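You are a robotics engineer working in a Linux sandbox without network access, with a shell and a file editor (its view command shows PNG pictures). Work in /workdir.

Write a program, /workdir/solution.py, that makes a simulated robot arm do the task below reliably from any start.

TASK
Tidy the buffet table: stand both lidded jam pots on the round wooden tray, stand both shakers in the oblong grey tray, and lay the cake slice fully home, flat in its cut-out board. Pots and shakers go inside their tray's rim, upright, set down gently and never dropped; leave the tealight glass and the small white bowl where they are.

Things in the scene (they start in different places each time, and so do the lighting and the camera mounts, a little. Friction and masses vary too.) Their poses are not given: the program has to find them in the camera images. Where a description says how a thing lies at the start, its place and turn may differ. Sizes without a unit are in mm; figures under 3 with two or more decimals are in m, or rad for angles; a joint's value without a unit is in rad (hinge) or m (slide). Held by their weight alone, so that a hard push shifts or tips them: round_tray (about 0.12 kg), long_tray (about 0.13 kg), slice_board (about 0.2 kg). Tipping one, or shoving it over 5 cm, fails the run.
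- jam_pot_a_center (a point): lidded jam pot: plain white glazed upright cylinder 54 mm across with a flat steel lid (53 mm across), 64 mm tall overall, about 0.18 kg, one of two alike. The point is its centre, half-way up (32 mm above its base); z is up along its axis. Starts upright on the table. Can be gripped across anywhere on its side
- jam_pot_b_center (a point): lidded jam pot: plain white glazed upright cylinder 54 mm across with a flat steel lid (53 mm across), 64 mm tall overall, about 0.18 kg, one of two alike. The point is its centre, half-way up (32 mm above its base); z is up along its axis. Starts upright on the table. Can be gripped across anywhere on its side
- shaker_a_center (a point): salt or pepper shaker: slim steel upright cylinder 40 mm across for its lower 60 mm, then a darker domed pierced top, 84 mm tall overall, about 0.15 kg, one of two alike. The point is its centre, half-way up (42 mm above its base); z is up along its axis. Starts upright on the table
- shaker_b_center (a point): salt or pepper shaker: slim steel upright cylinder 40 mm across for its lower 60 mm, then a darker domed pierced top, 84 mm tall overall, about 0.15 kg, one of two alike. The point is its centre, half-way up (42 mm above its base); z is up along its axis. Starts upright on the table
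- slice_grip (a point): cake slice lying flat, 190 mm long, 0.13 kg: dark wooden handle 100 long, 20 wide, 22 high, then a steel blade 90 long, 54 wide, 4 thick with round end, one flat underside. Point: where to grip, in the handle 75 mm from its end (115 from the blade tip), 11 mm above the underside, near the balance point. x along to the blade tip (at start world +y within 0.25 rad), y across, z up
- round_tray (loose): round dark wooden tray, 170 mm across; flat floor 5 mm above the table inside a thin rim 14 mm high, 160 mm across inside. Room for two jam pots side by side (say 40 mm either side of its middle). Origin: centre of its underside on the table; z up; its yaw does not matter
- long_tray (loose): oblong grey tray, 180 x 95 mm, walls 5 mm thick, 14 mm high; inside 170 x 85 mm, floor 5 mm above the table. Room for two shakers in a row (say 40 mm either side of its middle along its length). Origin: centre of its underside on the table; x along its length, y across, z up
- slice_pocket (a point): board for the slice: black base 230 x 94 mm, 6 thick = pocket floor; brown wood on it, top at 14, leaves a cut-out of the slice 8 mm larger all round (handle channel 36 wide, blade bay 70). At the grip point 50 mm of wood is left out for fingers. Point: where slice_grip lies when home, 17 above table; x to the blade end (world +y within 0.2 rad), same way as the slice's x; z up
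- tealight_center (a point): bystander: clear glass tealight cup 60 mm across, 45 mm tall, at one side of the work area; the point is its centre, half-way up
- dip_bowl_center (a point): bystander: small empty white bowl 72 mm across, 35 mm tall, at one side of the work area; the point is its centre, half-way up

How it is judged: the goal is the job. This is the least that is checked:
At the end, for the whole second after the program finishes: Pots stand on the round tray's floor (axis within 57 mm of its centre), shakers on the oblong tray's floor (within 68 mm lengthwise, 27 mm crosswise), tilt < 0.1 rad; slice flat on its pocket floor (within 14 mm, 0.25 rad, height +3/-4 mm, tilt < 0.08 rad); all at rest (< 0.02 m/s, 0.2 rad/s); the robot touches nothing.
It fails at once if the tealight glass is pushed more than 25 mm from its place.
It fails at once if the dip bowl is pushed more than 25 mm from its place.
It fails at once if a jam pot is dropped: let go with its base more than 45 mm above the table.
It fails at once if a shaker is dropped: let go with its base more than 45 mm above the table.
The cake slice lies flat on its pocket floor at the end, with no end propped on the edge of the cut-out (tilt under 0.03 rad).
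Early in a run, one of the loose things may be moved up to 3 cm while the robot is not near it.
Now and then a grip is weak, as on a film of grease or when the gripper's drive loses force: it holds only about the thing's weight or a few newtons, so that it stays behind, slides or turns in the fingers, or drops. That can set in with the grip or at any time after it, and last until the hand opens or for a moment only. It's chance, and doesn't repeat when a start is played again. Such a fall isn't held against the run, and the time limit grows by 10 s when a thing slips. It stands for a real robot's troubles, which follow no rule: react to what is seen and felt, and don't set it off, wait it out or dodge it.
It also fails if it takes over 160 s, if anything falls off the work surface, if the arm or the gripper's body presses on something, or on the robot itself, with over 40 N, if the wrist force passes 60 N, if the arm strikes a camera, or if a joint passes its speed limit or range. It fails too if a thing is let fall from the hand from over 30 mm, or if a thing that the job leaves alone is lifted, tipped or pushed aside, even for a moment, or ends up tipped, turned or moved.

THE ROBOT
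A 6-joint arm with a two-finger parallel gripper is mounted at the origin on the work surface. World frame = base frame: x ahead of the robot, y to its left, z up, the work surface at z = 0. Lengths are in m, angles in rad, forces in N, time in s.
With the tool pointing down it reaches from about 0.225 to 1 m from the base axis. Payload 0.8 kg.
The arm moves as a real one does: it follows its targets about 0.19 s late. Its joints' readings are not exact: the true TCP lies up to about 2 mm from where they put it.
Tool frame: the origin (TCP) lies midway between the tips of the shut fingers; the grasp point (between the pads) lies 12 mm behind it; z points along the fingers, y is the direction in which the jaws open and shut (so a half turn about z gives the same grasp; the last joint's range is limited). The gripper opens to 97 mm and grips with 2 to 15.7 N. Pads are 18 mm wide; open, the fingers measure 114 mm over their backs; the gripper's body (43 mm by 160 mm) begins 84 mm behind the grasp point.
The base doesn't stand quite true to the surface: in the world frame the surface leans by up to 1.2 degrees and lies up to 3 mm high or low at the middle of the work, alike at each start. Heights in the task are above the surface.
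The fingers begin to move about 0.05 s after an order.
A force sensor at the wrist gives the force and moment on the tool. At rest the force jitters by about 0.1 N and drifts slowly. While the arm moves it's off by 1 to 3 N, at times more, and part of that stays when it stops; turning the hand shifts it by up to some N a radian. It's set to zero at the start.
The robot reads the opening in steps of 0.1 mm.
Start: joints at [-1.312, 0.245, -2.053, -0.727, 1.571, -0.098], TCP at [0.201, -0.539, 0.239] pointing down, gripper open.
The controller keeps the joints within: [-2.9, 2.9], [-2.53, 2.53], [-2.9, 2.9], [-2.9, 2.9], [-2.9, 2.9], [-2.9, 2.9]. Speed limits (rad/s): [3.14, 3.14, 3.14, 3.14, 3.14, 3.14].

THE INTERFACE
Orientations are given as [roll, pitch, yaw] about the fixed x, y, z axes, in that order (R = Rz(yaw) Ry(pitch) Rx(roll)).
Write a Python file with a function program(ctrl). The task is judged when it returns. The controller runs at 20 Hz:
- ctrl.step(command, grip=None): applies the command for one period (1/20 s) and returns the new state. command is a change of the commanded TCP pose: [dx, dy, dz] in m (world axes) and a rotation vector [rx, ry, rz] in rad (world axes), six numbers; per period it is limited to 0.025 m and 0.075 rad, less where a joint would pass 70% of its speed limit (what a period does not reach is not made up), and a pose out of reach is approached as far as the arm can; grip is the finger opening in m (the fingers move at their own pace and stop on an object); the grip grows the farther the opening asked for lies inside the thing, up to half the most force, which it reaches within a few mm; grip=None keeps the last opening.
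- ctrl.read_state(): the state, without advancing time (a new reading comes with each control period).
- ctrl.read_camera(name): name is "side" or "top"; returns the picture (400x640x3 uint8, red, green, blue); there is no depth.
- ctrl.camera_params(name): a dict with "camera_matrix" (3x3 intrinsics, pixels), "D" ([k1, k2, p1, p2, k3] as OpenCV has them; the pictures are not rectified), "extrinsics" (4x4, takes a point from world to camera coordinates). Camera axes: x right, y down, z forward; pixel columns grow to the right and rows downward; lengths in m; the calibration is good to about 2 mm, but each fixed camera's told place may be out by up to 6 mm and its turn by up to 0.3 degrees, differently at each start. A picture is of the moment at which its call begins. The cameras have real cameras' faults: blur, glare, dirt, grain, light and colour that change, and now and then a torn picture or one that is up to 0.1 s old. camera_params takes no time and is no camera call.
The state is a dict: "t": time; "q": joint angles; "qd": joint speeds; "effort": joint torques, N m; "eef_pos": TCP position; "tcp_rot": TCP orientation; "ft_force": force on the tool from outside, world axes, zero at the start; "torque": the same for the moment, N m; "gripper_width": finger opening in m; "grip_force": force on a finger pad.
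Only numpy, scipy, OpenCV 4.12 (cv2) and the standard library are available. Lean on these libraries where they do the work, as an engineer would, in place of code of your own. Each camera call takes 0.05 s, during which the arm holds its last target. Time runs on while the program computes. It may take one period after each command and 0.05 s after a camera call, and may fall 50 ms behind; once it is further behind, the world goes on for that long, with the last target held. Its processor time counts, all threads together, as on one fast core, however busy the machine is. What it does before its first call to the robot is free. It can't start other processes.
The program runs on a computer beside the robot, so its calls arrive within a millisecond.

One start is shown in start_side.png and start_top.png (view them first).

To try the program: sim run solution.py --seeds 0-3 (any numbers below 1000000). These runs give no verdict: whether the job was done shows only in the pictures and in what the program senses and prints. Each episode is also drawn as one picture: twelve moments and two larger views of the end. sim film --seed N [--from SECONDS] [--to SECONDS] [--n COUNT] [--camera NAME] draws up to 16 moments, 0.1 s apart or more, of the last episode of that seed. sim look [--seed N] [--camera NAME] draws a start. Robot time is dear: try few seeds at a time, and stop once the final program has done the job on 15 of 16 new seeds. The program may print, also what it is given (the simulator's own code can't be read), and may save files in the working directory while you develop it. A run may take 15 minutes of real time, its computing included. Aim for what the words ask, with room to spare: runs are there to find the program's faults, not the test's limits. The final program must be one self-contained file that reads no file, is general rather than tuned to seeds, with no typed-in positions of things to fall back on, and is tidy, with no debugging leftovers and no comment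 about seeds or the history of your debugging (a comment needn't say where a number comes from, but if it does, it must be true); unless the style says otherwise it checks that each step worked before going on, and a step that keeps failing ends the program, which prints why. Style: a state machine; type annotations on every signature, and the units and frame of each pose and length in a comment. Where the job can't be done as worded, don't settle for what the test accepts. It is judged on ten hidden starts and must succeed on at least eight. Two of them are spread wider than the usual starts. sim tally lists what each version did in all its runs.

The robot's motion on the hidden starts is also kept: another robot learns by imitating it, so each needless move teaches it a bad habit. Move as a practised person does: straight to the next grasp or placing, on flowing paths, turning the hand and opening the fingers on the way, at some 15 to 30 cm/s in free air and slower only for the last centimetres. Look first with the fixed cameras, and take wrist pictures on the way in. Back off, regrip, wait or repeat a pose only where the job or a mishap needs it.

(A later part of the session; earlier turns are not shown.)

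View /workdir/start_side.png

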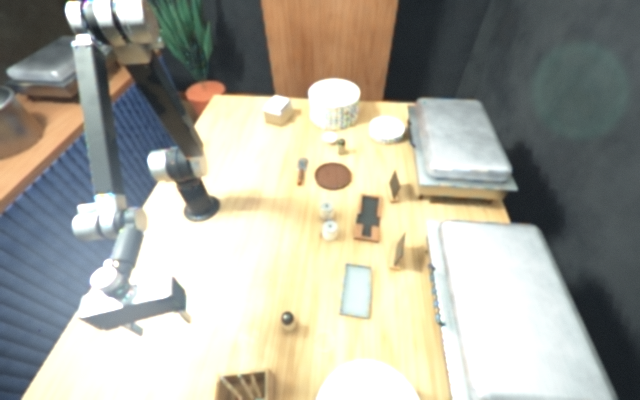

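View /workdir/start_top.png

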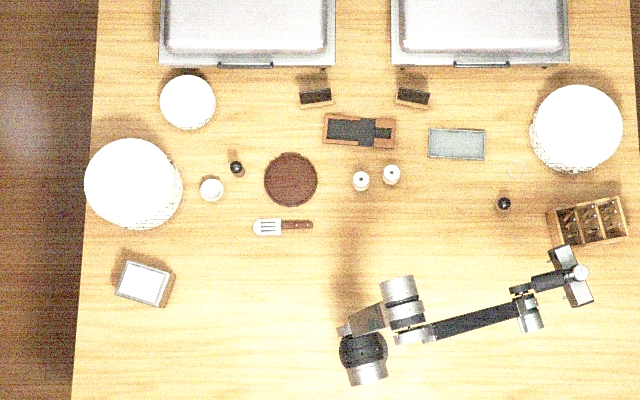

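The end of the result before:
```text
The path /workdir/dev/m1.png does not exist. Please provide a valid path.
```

```bash
cd /workdir; ls pics looks | head -150 | tr '\n' ' '; sim look --seed 5 --camera top
```

```text
looks: top_1.png top_10.png top_11.png top_12.png top_13.png top_14.png top_15.png top_16.png top_17.png top_18.png top_19.png top_2.png top_20.png top_21.png top_22.png top_23.png top_24.png top_25.png top_26.png top_27.png top_28.png top_29.png top_3.png top_30.png top_31.png top_32.png top_33.png top_34.png top_35.png top_36.png top_37.png top_38.png top_39.png top_4.png top_40.png top_41.png top_42.png top_43.png top_44.png top_45.png top_46.png top_47.png top_48.png top_49.png top_5.png top_50.png top_51.png top_52.png top_53.png top_54.png top_55.png top_56.png top_57.png top_58.png top_59.png top_6.png top_7.png top_8.png top_9.png  pics: look_100.png look_101.png look_102.png look_103.png look_104.png look_105.png look_106.png look_107.png look_108.png look_109.png look_110.png look_111.png look_112.png look_113.png look_114.png look_115.png look_116.png look_117.png look_118.png look_119.png look_120.png look_121.png look_122.png look_60.png look_61.png look_62.png look_63.png look_64.png look_65.png look_66.png look_67.png look_68.png look_69.png look_70.png look_71.png look_72.png look_73.png look_74.png look_75.png look_76.png look_77.png look_78.png look_79.png look_80.png look_81.png look_82.png look_83.png look_84.png look_85.png look_86.png look_87.png look_88.png look_89.png look_90.png look_91.png look_92.png look_93.png look_94.png look_95.png look_96.png look_97.png look_98.png look_99.png picture: /workdir/pics/look_123.png
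```

```bash
cd /workdir; for n in $(seq 1 59); do mv looks/top_$n.png looks/n_$n.png; done; for n in $(seq 60 122); do mv pics/look_$n.png looks/n_$n.png; done
for s in $(seq 0 59); do mv looks/n_$((3+2*s)).png looks/top_$s.png; mv looks/n_$((4+2*s)).png looks/side_$s.png; done; rm looks/n_*
python3 - <<'E'
import cv2,numpy as np
for k in range(2):
    ims=[]
    for s in range(k*30,k*30+30):
        im=cv2.imread(f'looks/top_{s}.png')[60:290,120:600].copy(); cv2.putText(im,str(s),(5,20),0,.7,(0,0,255),2); ims.append(im)
    ims+= [ims[0]*0]*2
    cv2.imwrite(f'dev/m{k}.png',np.vstack([np.hstack(ims[i*4:i*4+4]) for i in range(8)]))
E
```

View /workdir/dev/m0.png

View /workdir/dev/m1.png

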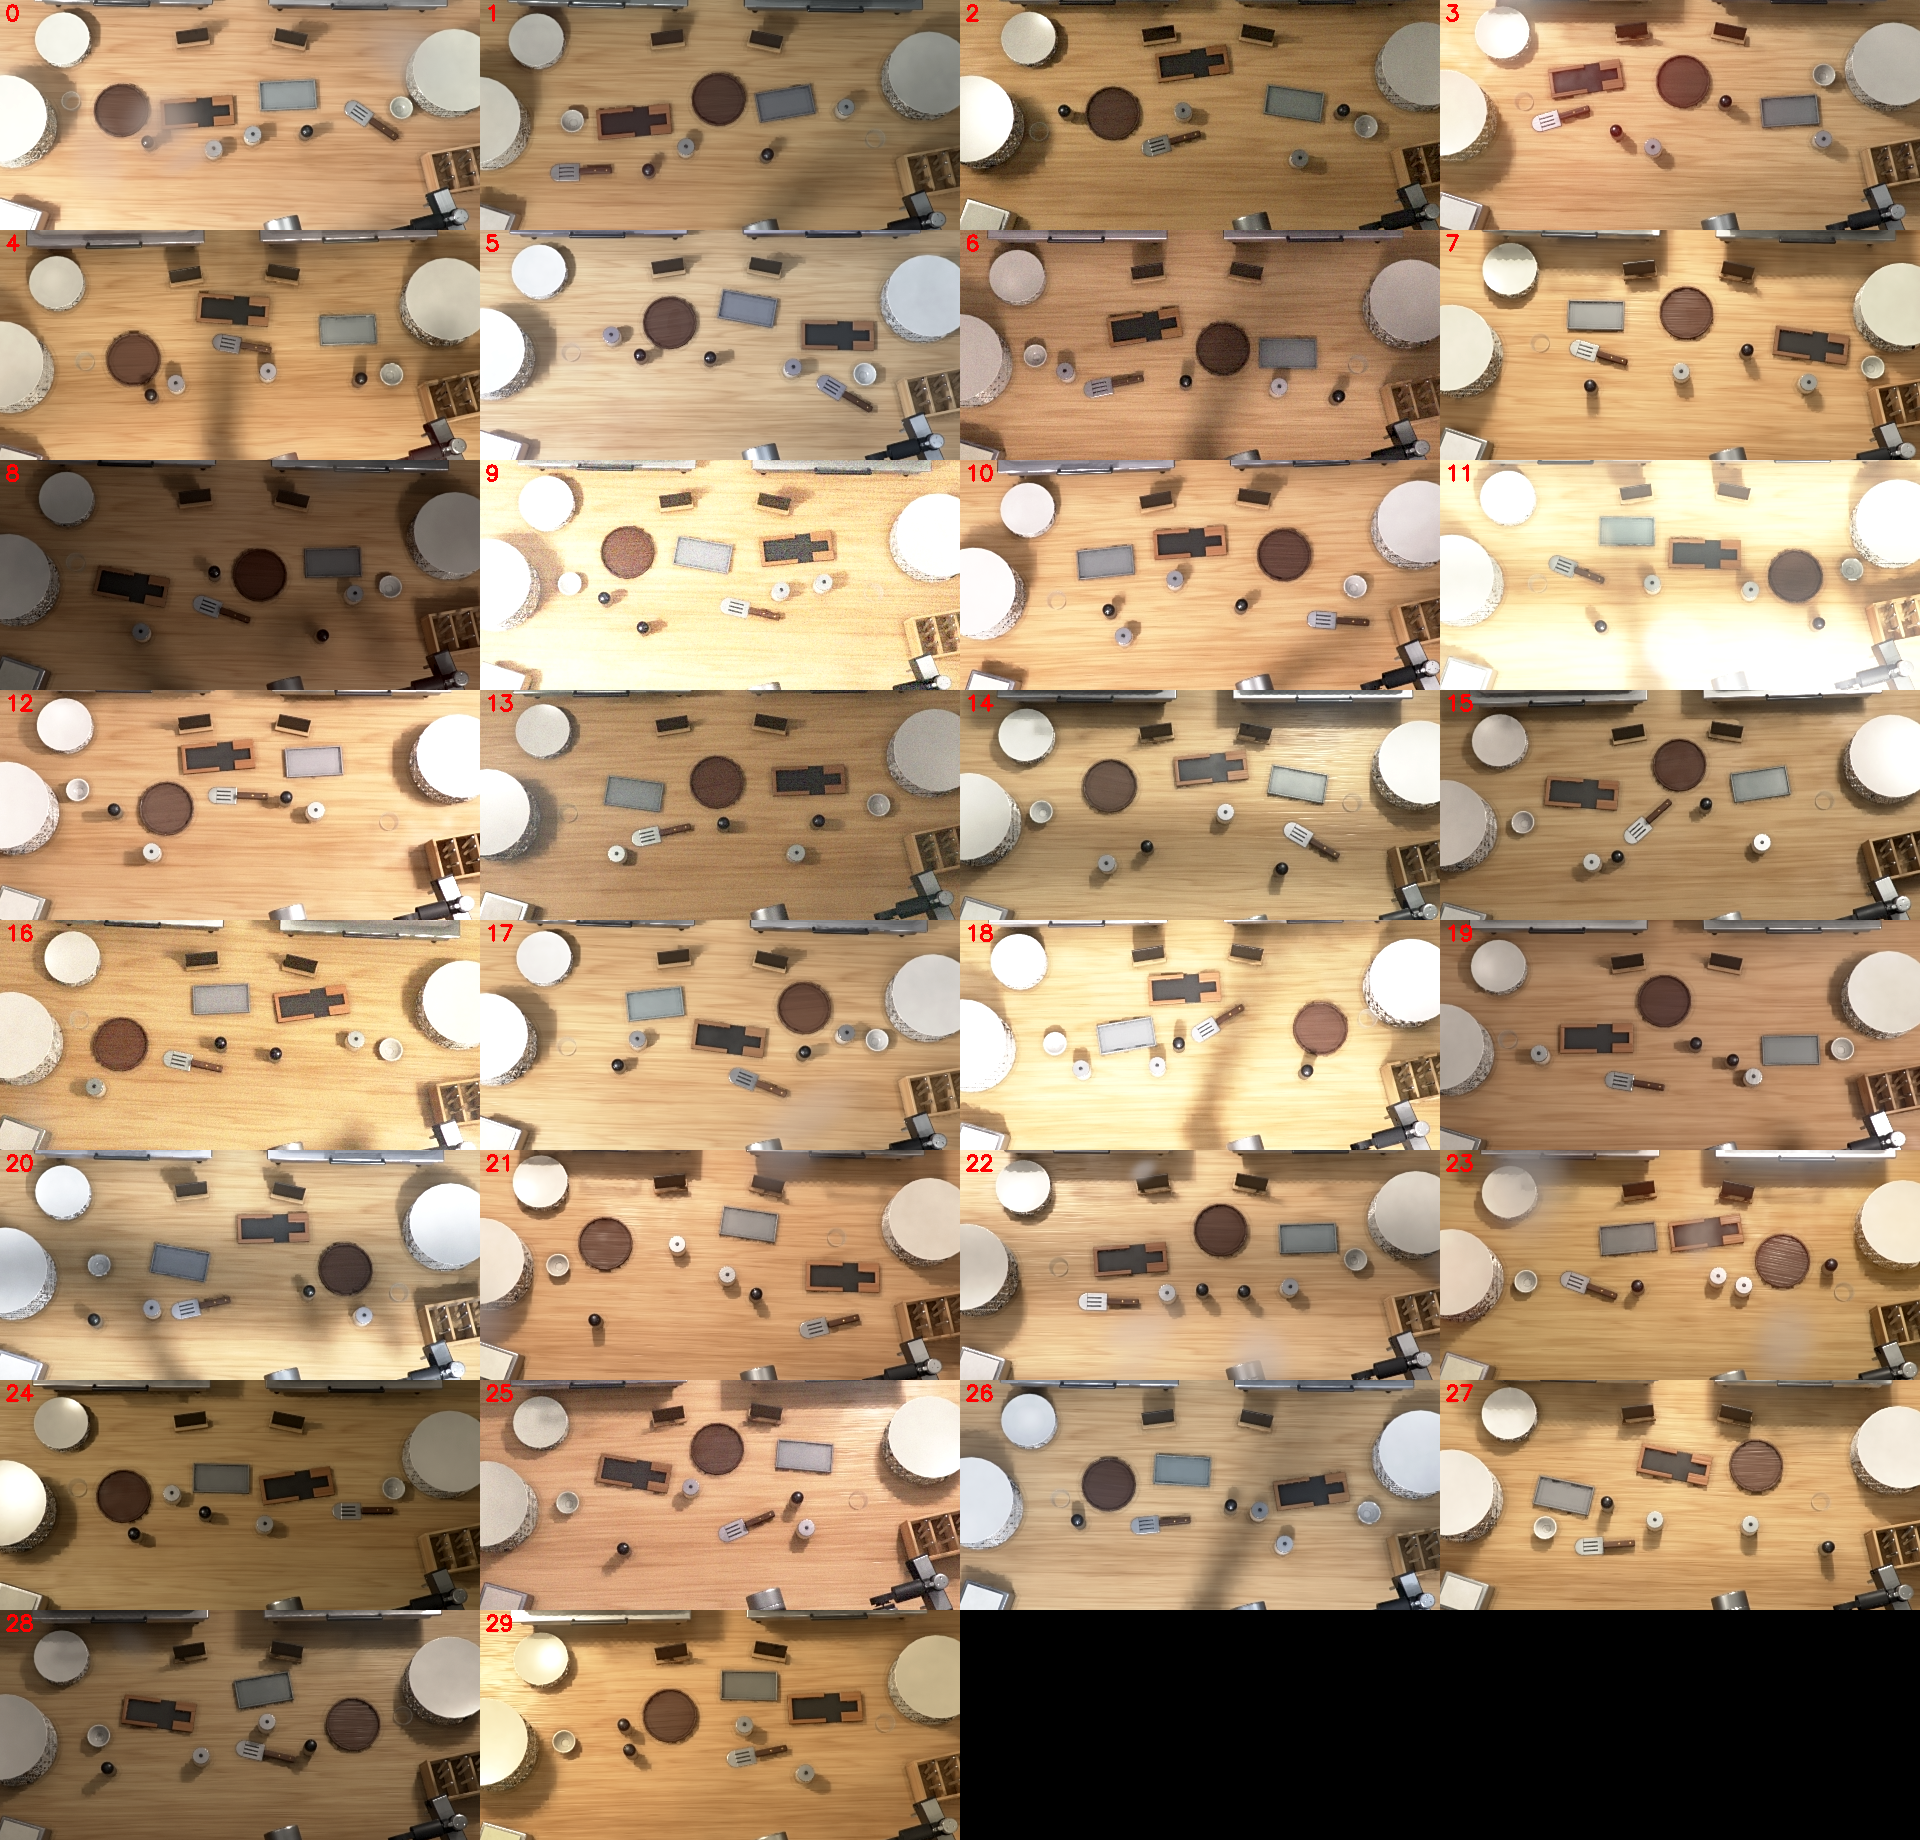

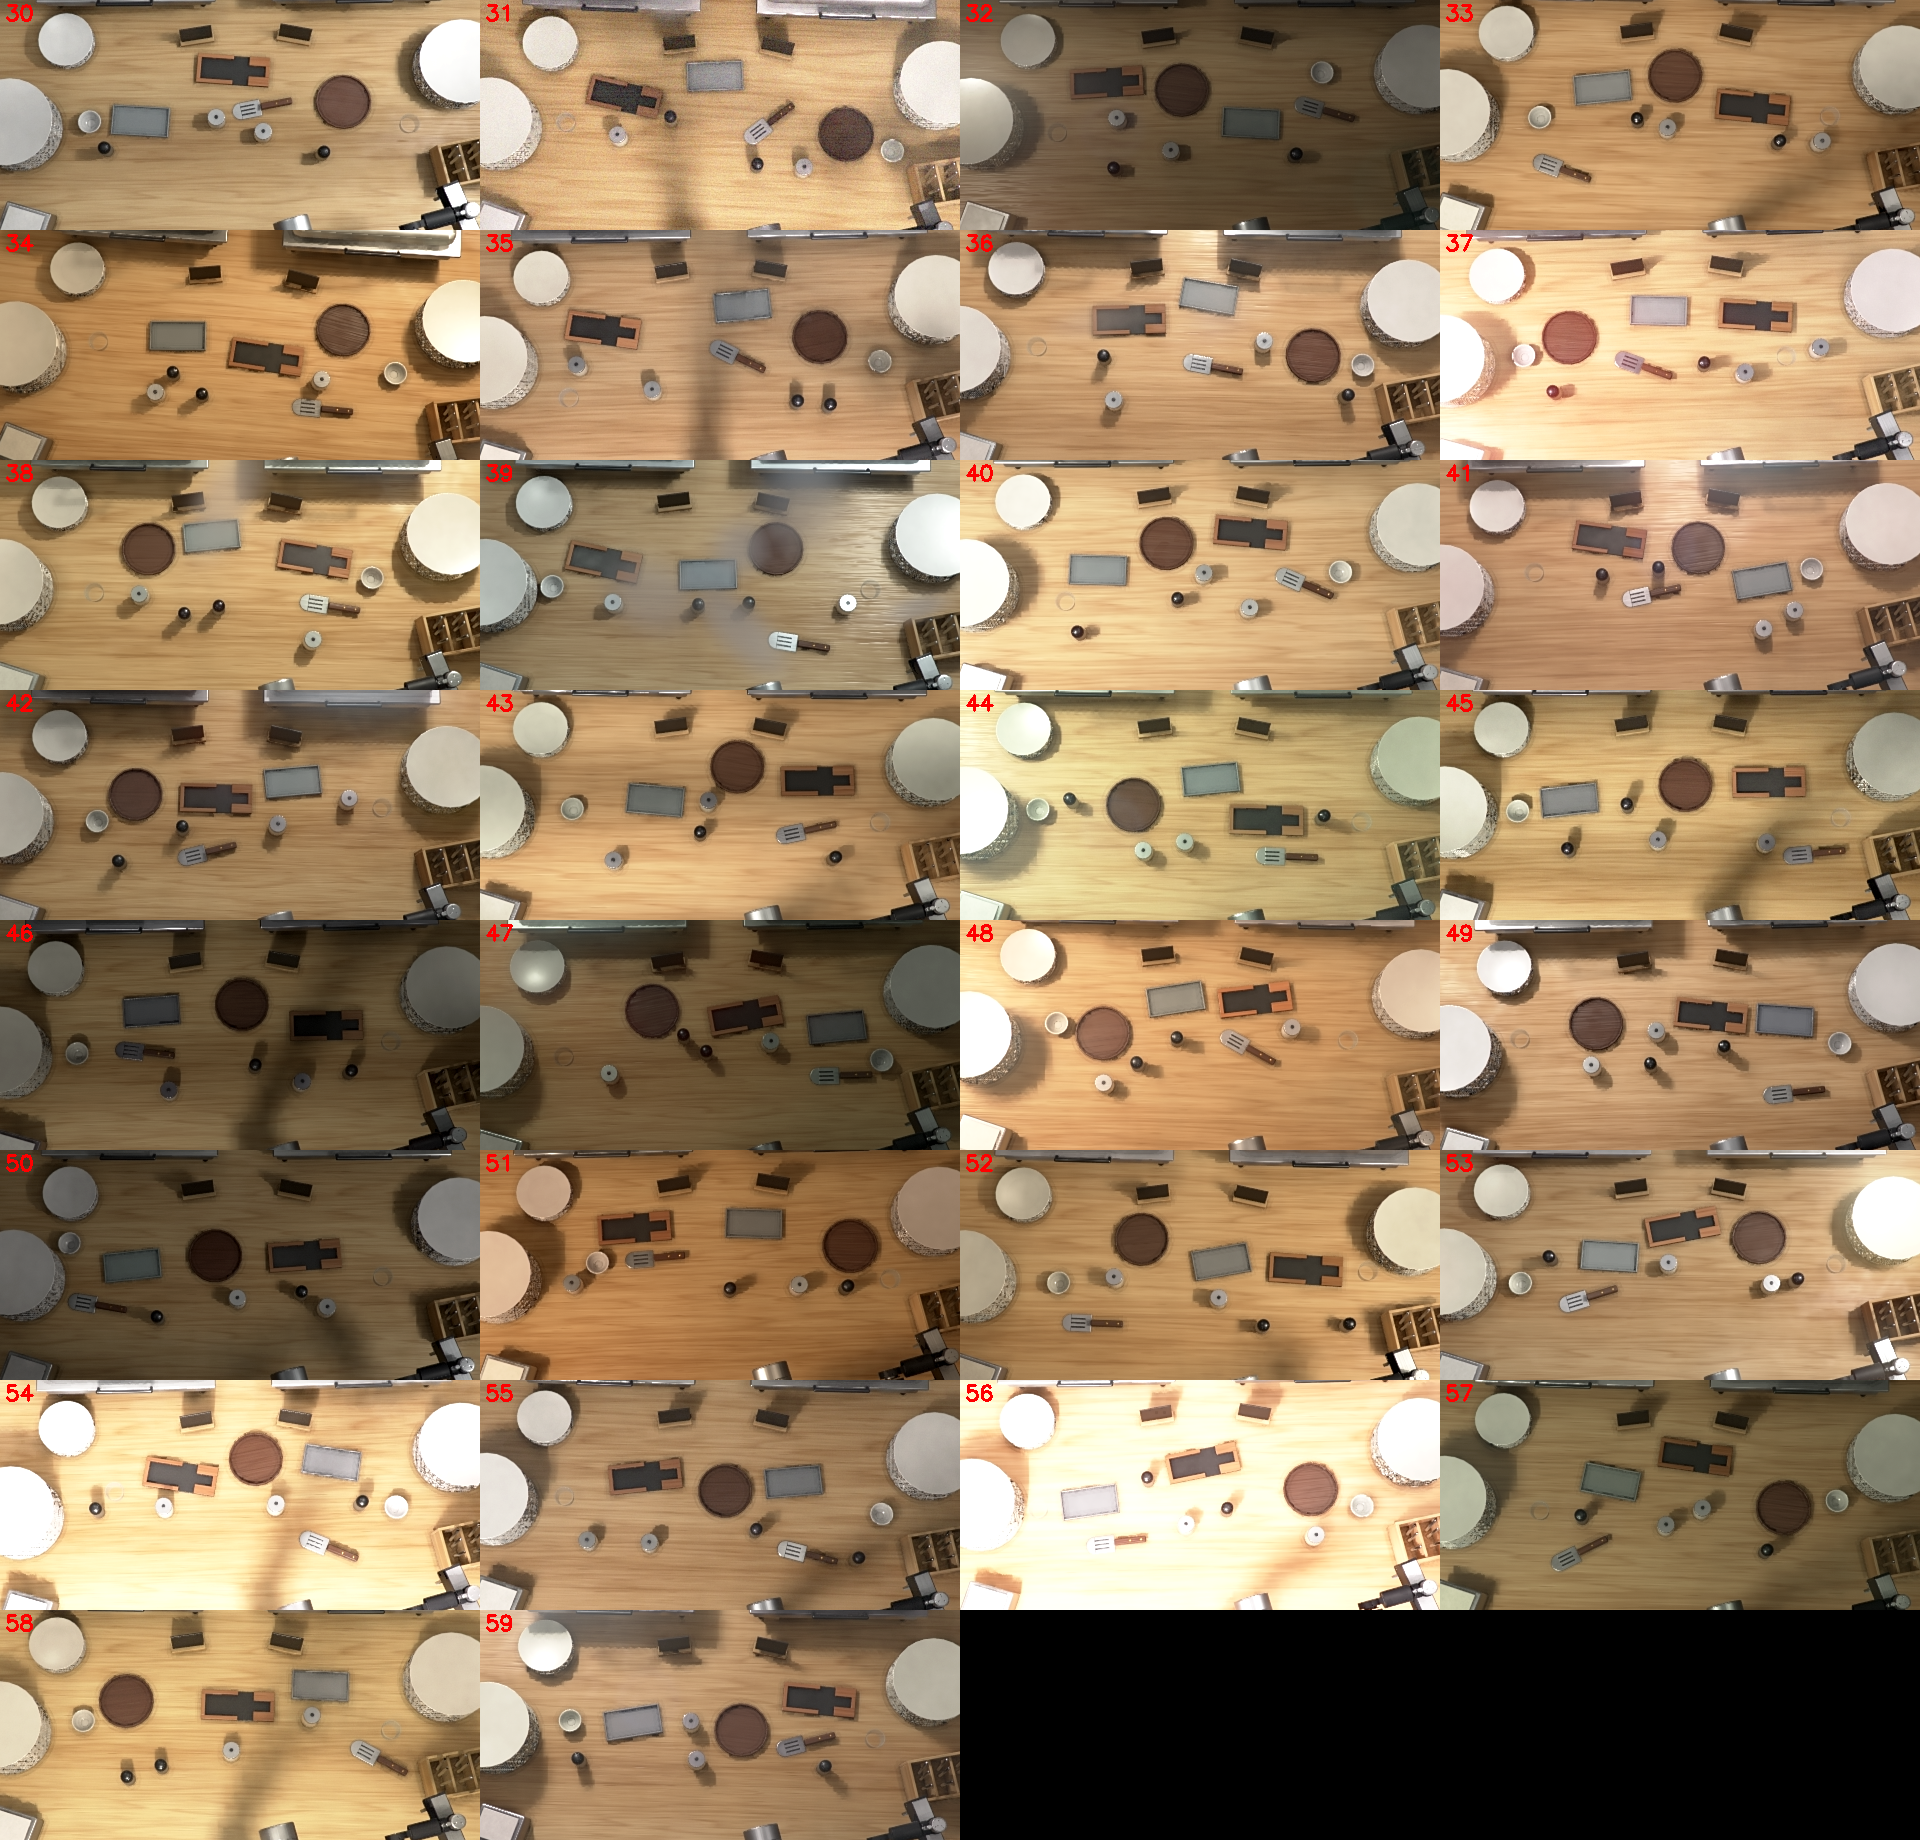

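```bash
cd /workdir; cat > dev/v2.py <<'E'
import pickle,glob,cv2,numpy as np
fs=sorted(glob.glob('data/cap*.pkl'))
rows=[]
for f in fs:
    d=pickle.load(open(f,'rb'))
    im=np.mean(d['top'],0).astype(np.uint8)
    P=d['top_p'];E=P['extrinsics']
    def ortho(cx,cy,z,half,res=0.0005):
        g=np.arange(-half,half,res); X,Y=np.meshgrid(cx-g,cy-g,indexing='ij')
        p=np.stack([X,Y,X*0+z],-1).reshape(-1,3)
        uv=cv2.projectPoints(p,cv2.Rodrigues(E[:3,:3])[0],E[:3,3],P['camera_matrix'],P['D'])[0].reshape(len(g),len(g),2).astype(np.float32)
        o=cv2.remap(im,uv,None,cv2.INTER_CUBIC); o=(255*(o/255.)**.7).astype(np.uint8)
        cv2.drawMarker(o,(len(g)//2,)*2,(255,0,0));return o
    rows.append(np.vstack([ortho(0,0,0.01,.12),ortho(.2007,-.5383,.39,.12)]))
cv2.imwrite('dev/a.png',np.hstack(rows)[...,::-1])
out=[]
for s in [0,8,9,11,39,56,54,32]:
    im=cv2.GaussianBlur(cv2.imread(f'looks/top_{s}.png')[90:260,150:570].astype(np.float32),(0,0),.7)
    L=np.log(im.mean(2)+12); C=np.log(im[...,2]+12)-np.log(im[...,0]+12)
    n=lambda a:cv2.cvtColor(cv2.normalize(a,None,0,255,cv2.NORM_MINMAX).astype(np.uint8),cv2.COLOR_GRAY2BGR)
    out.append(np.hstack([im.astype(np.uint8),n(L),n(C)]))
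cv2.imwrite('dev/b.png',cv2.resize(np.vstack(out),None,fx=1.5,fy=1.5))
E
python3 dev/v2.py
```

View /workdir/dev/a.png

View /workdir/dev/b.png

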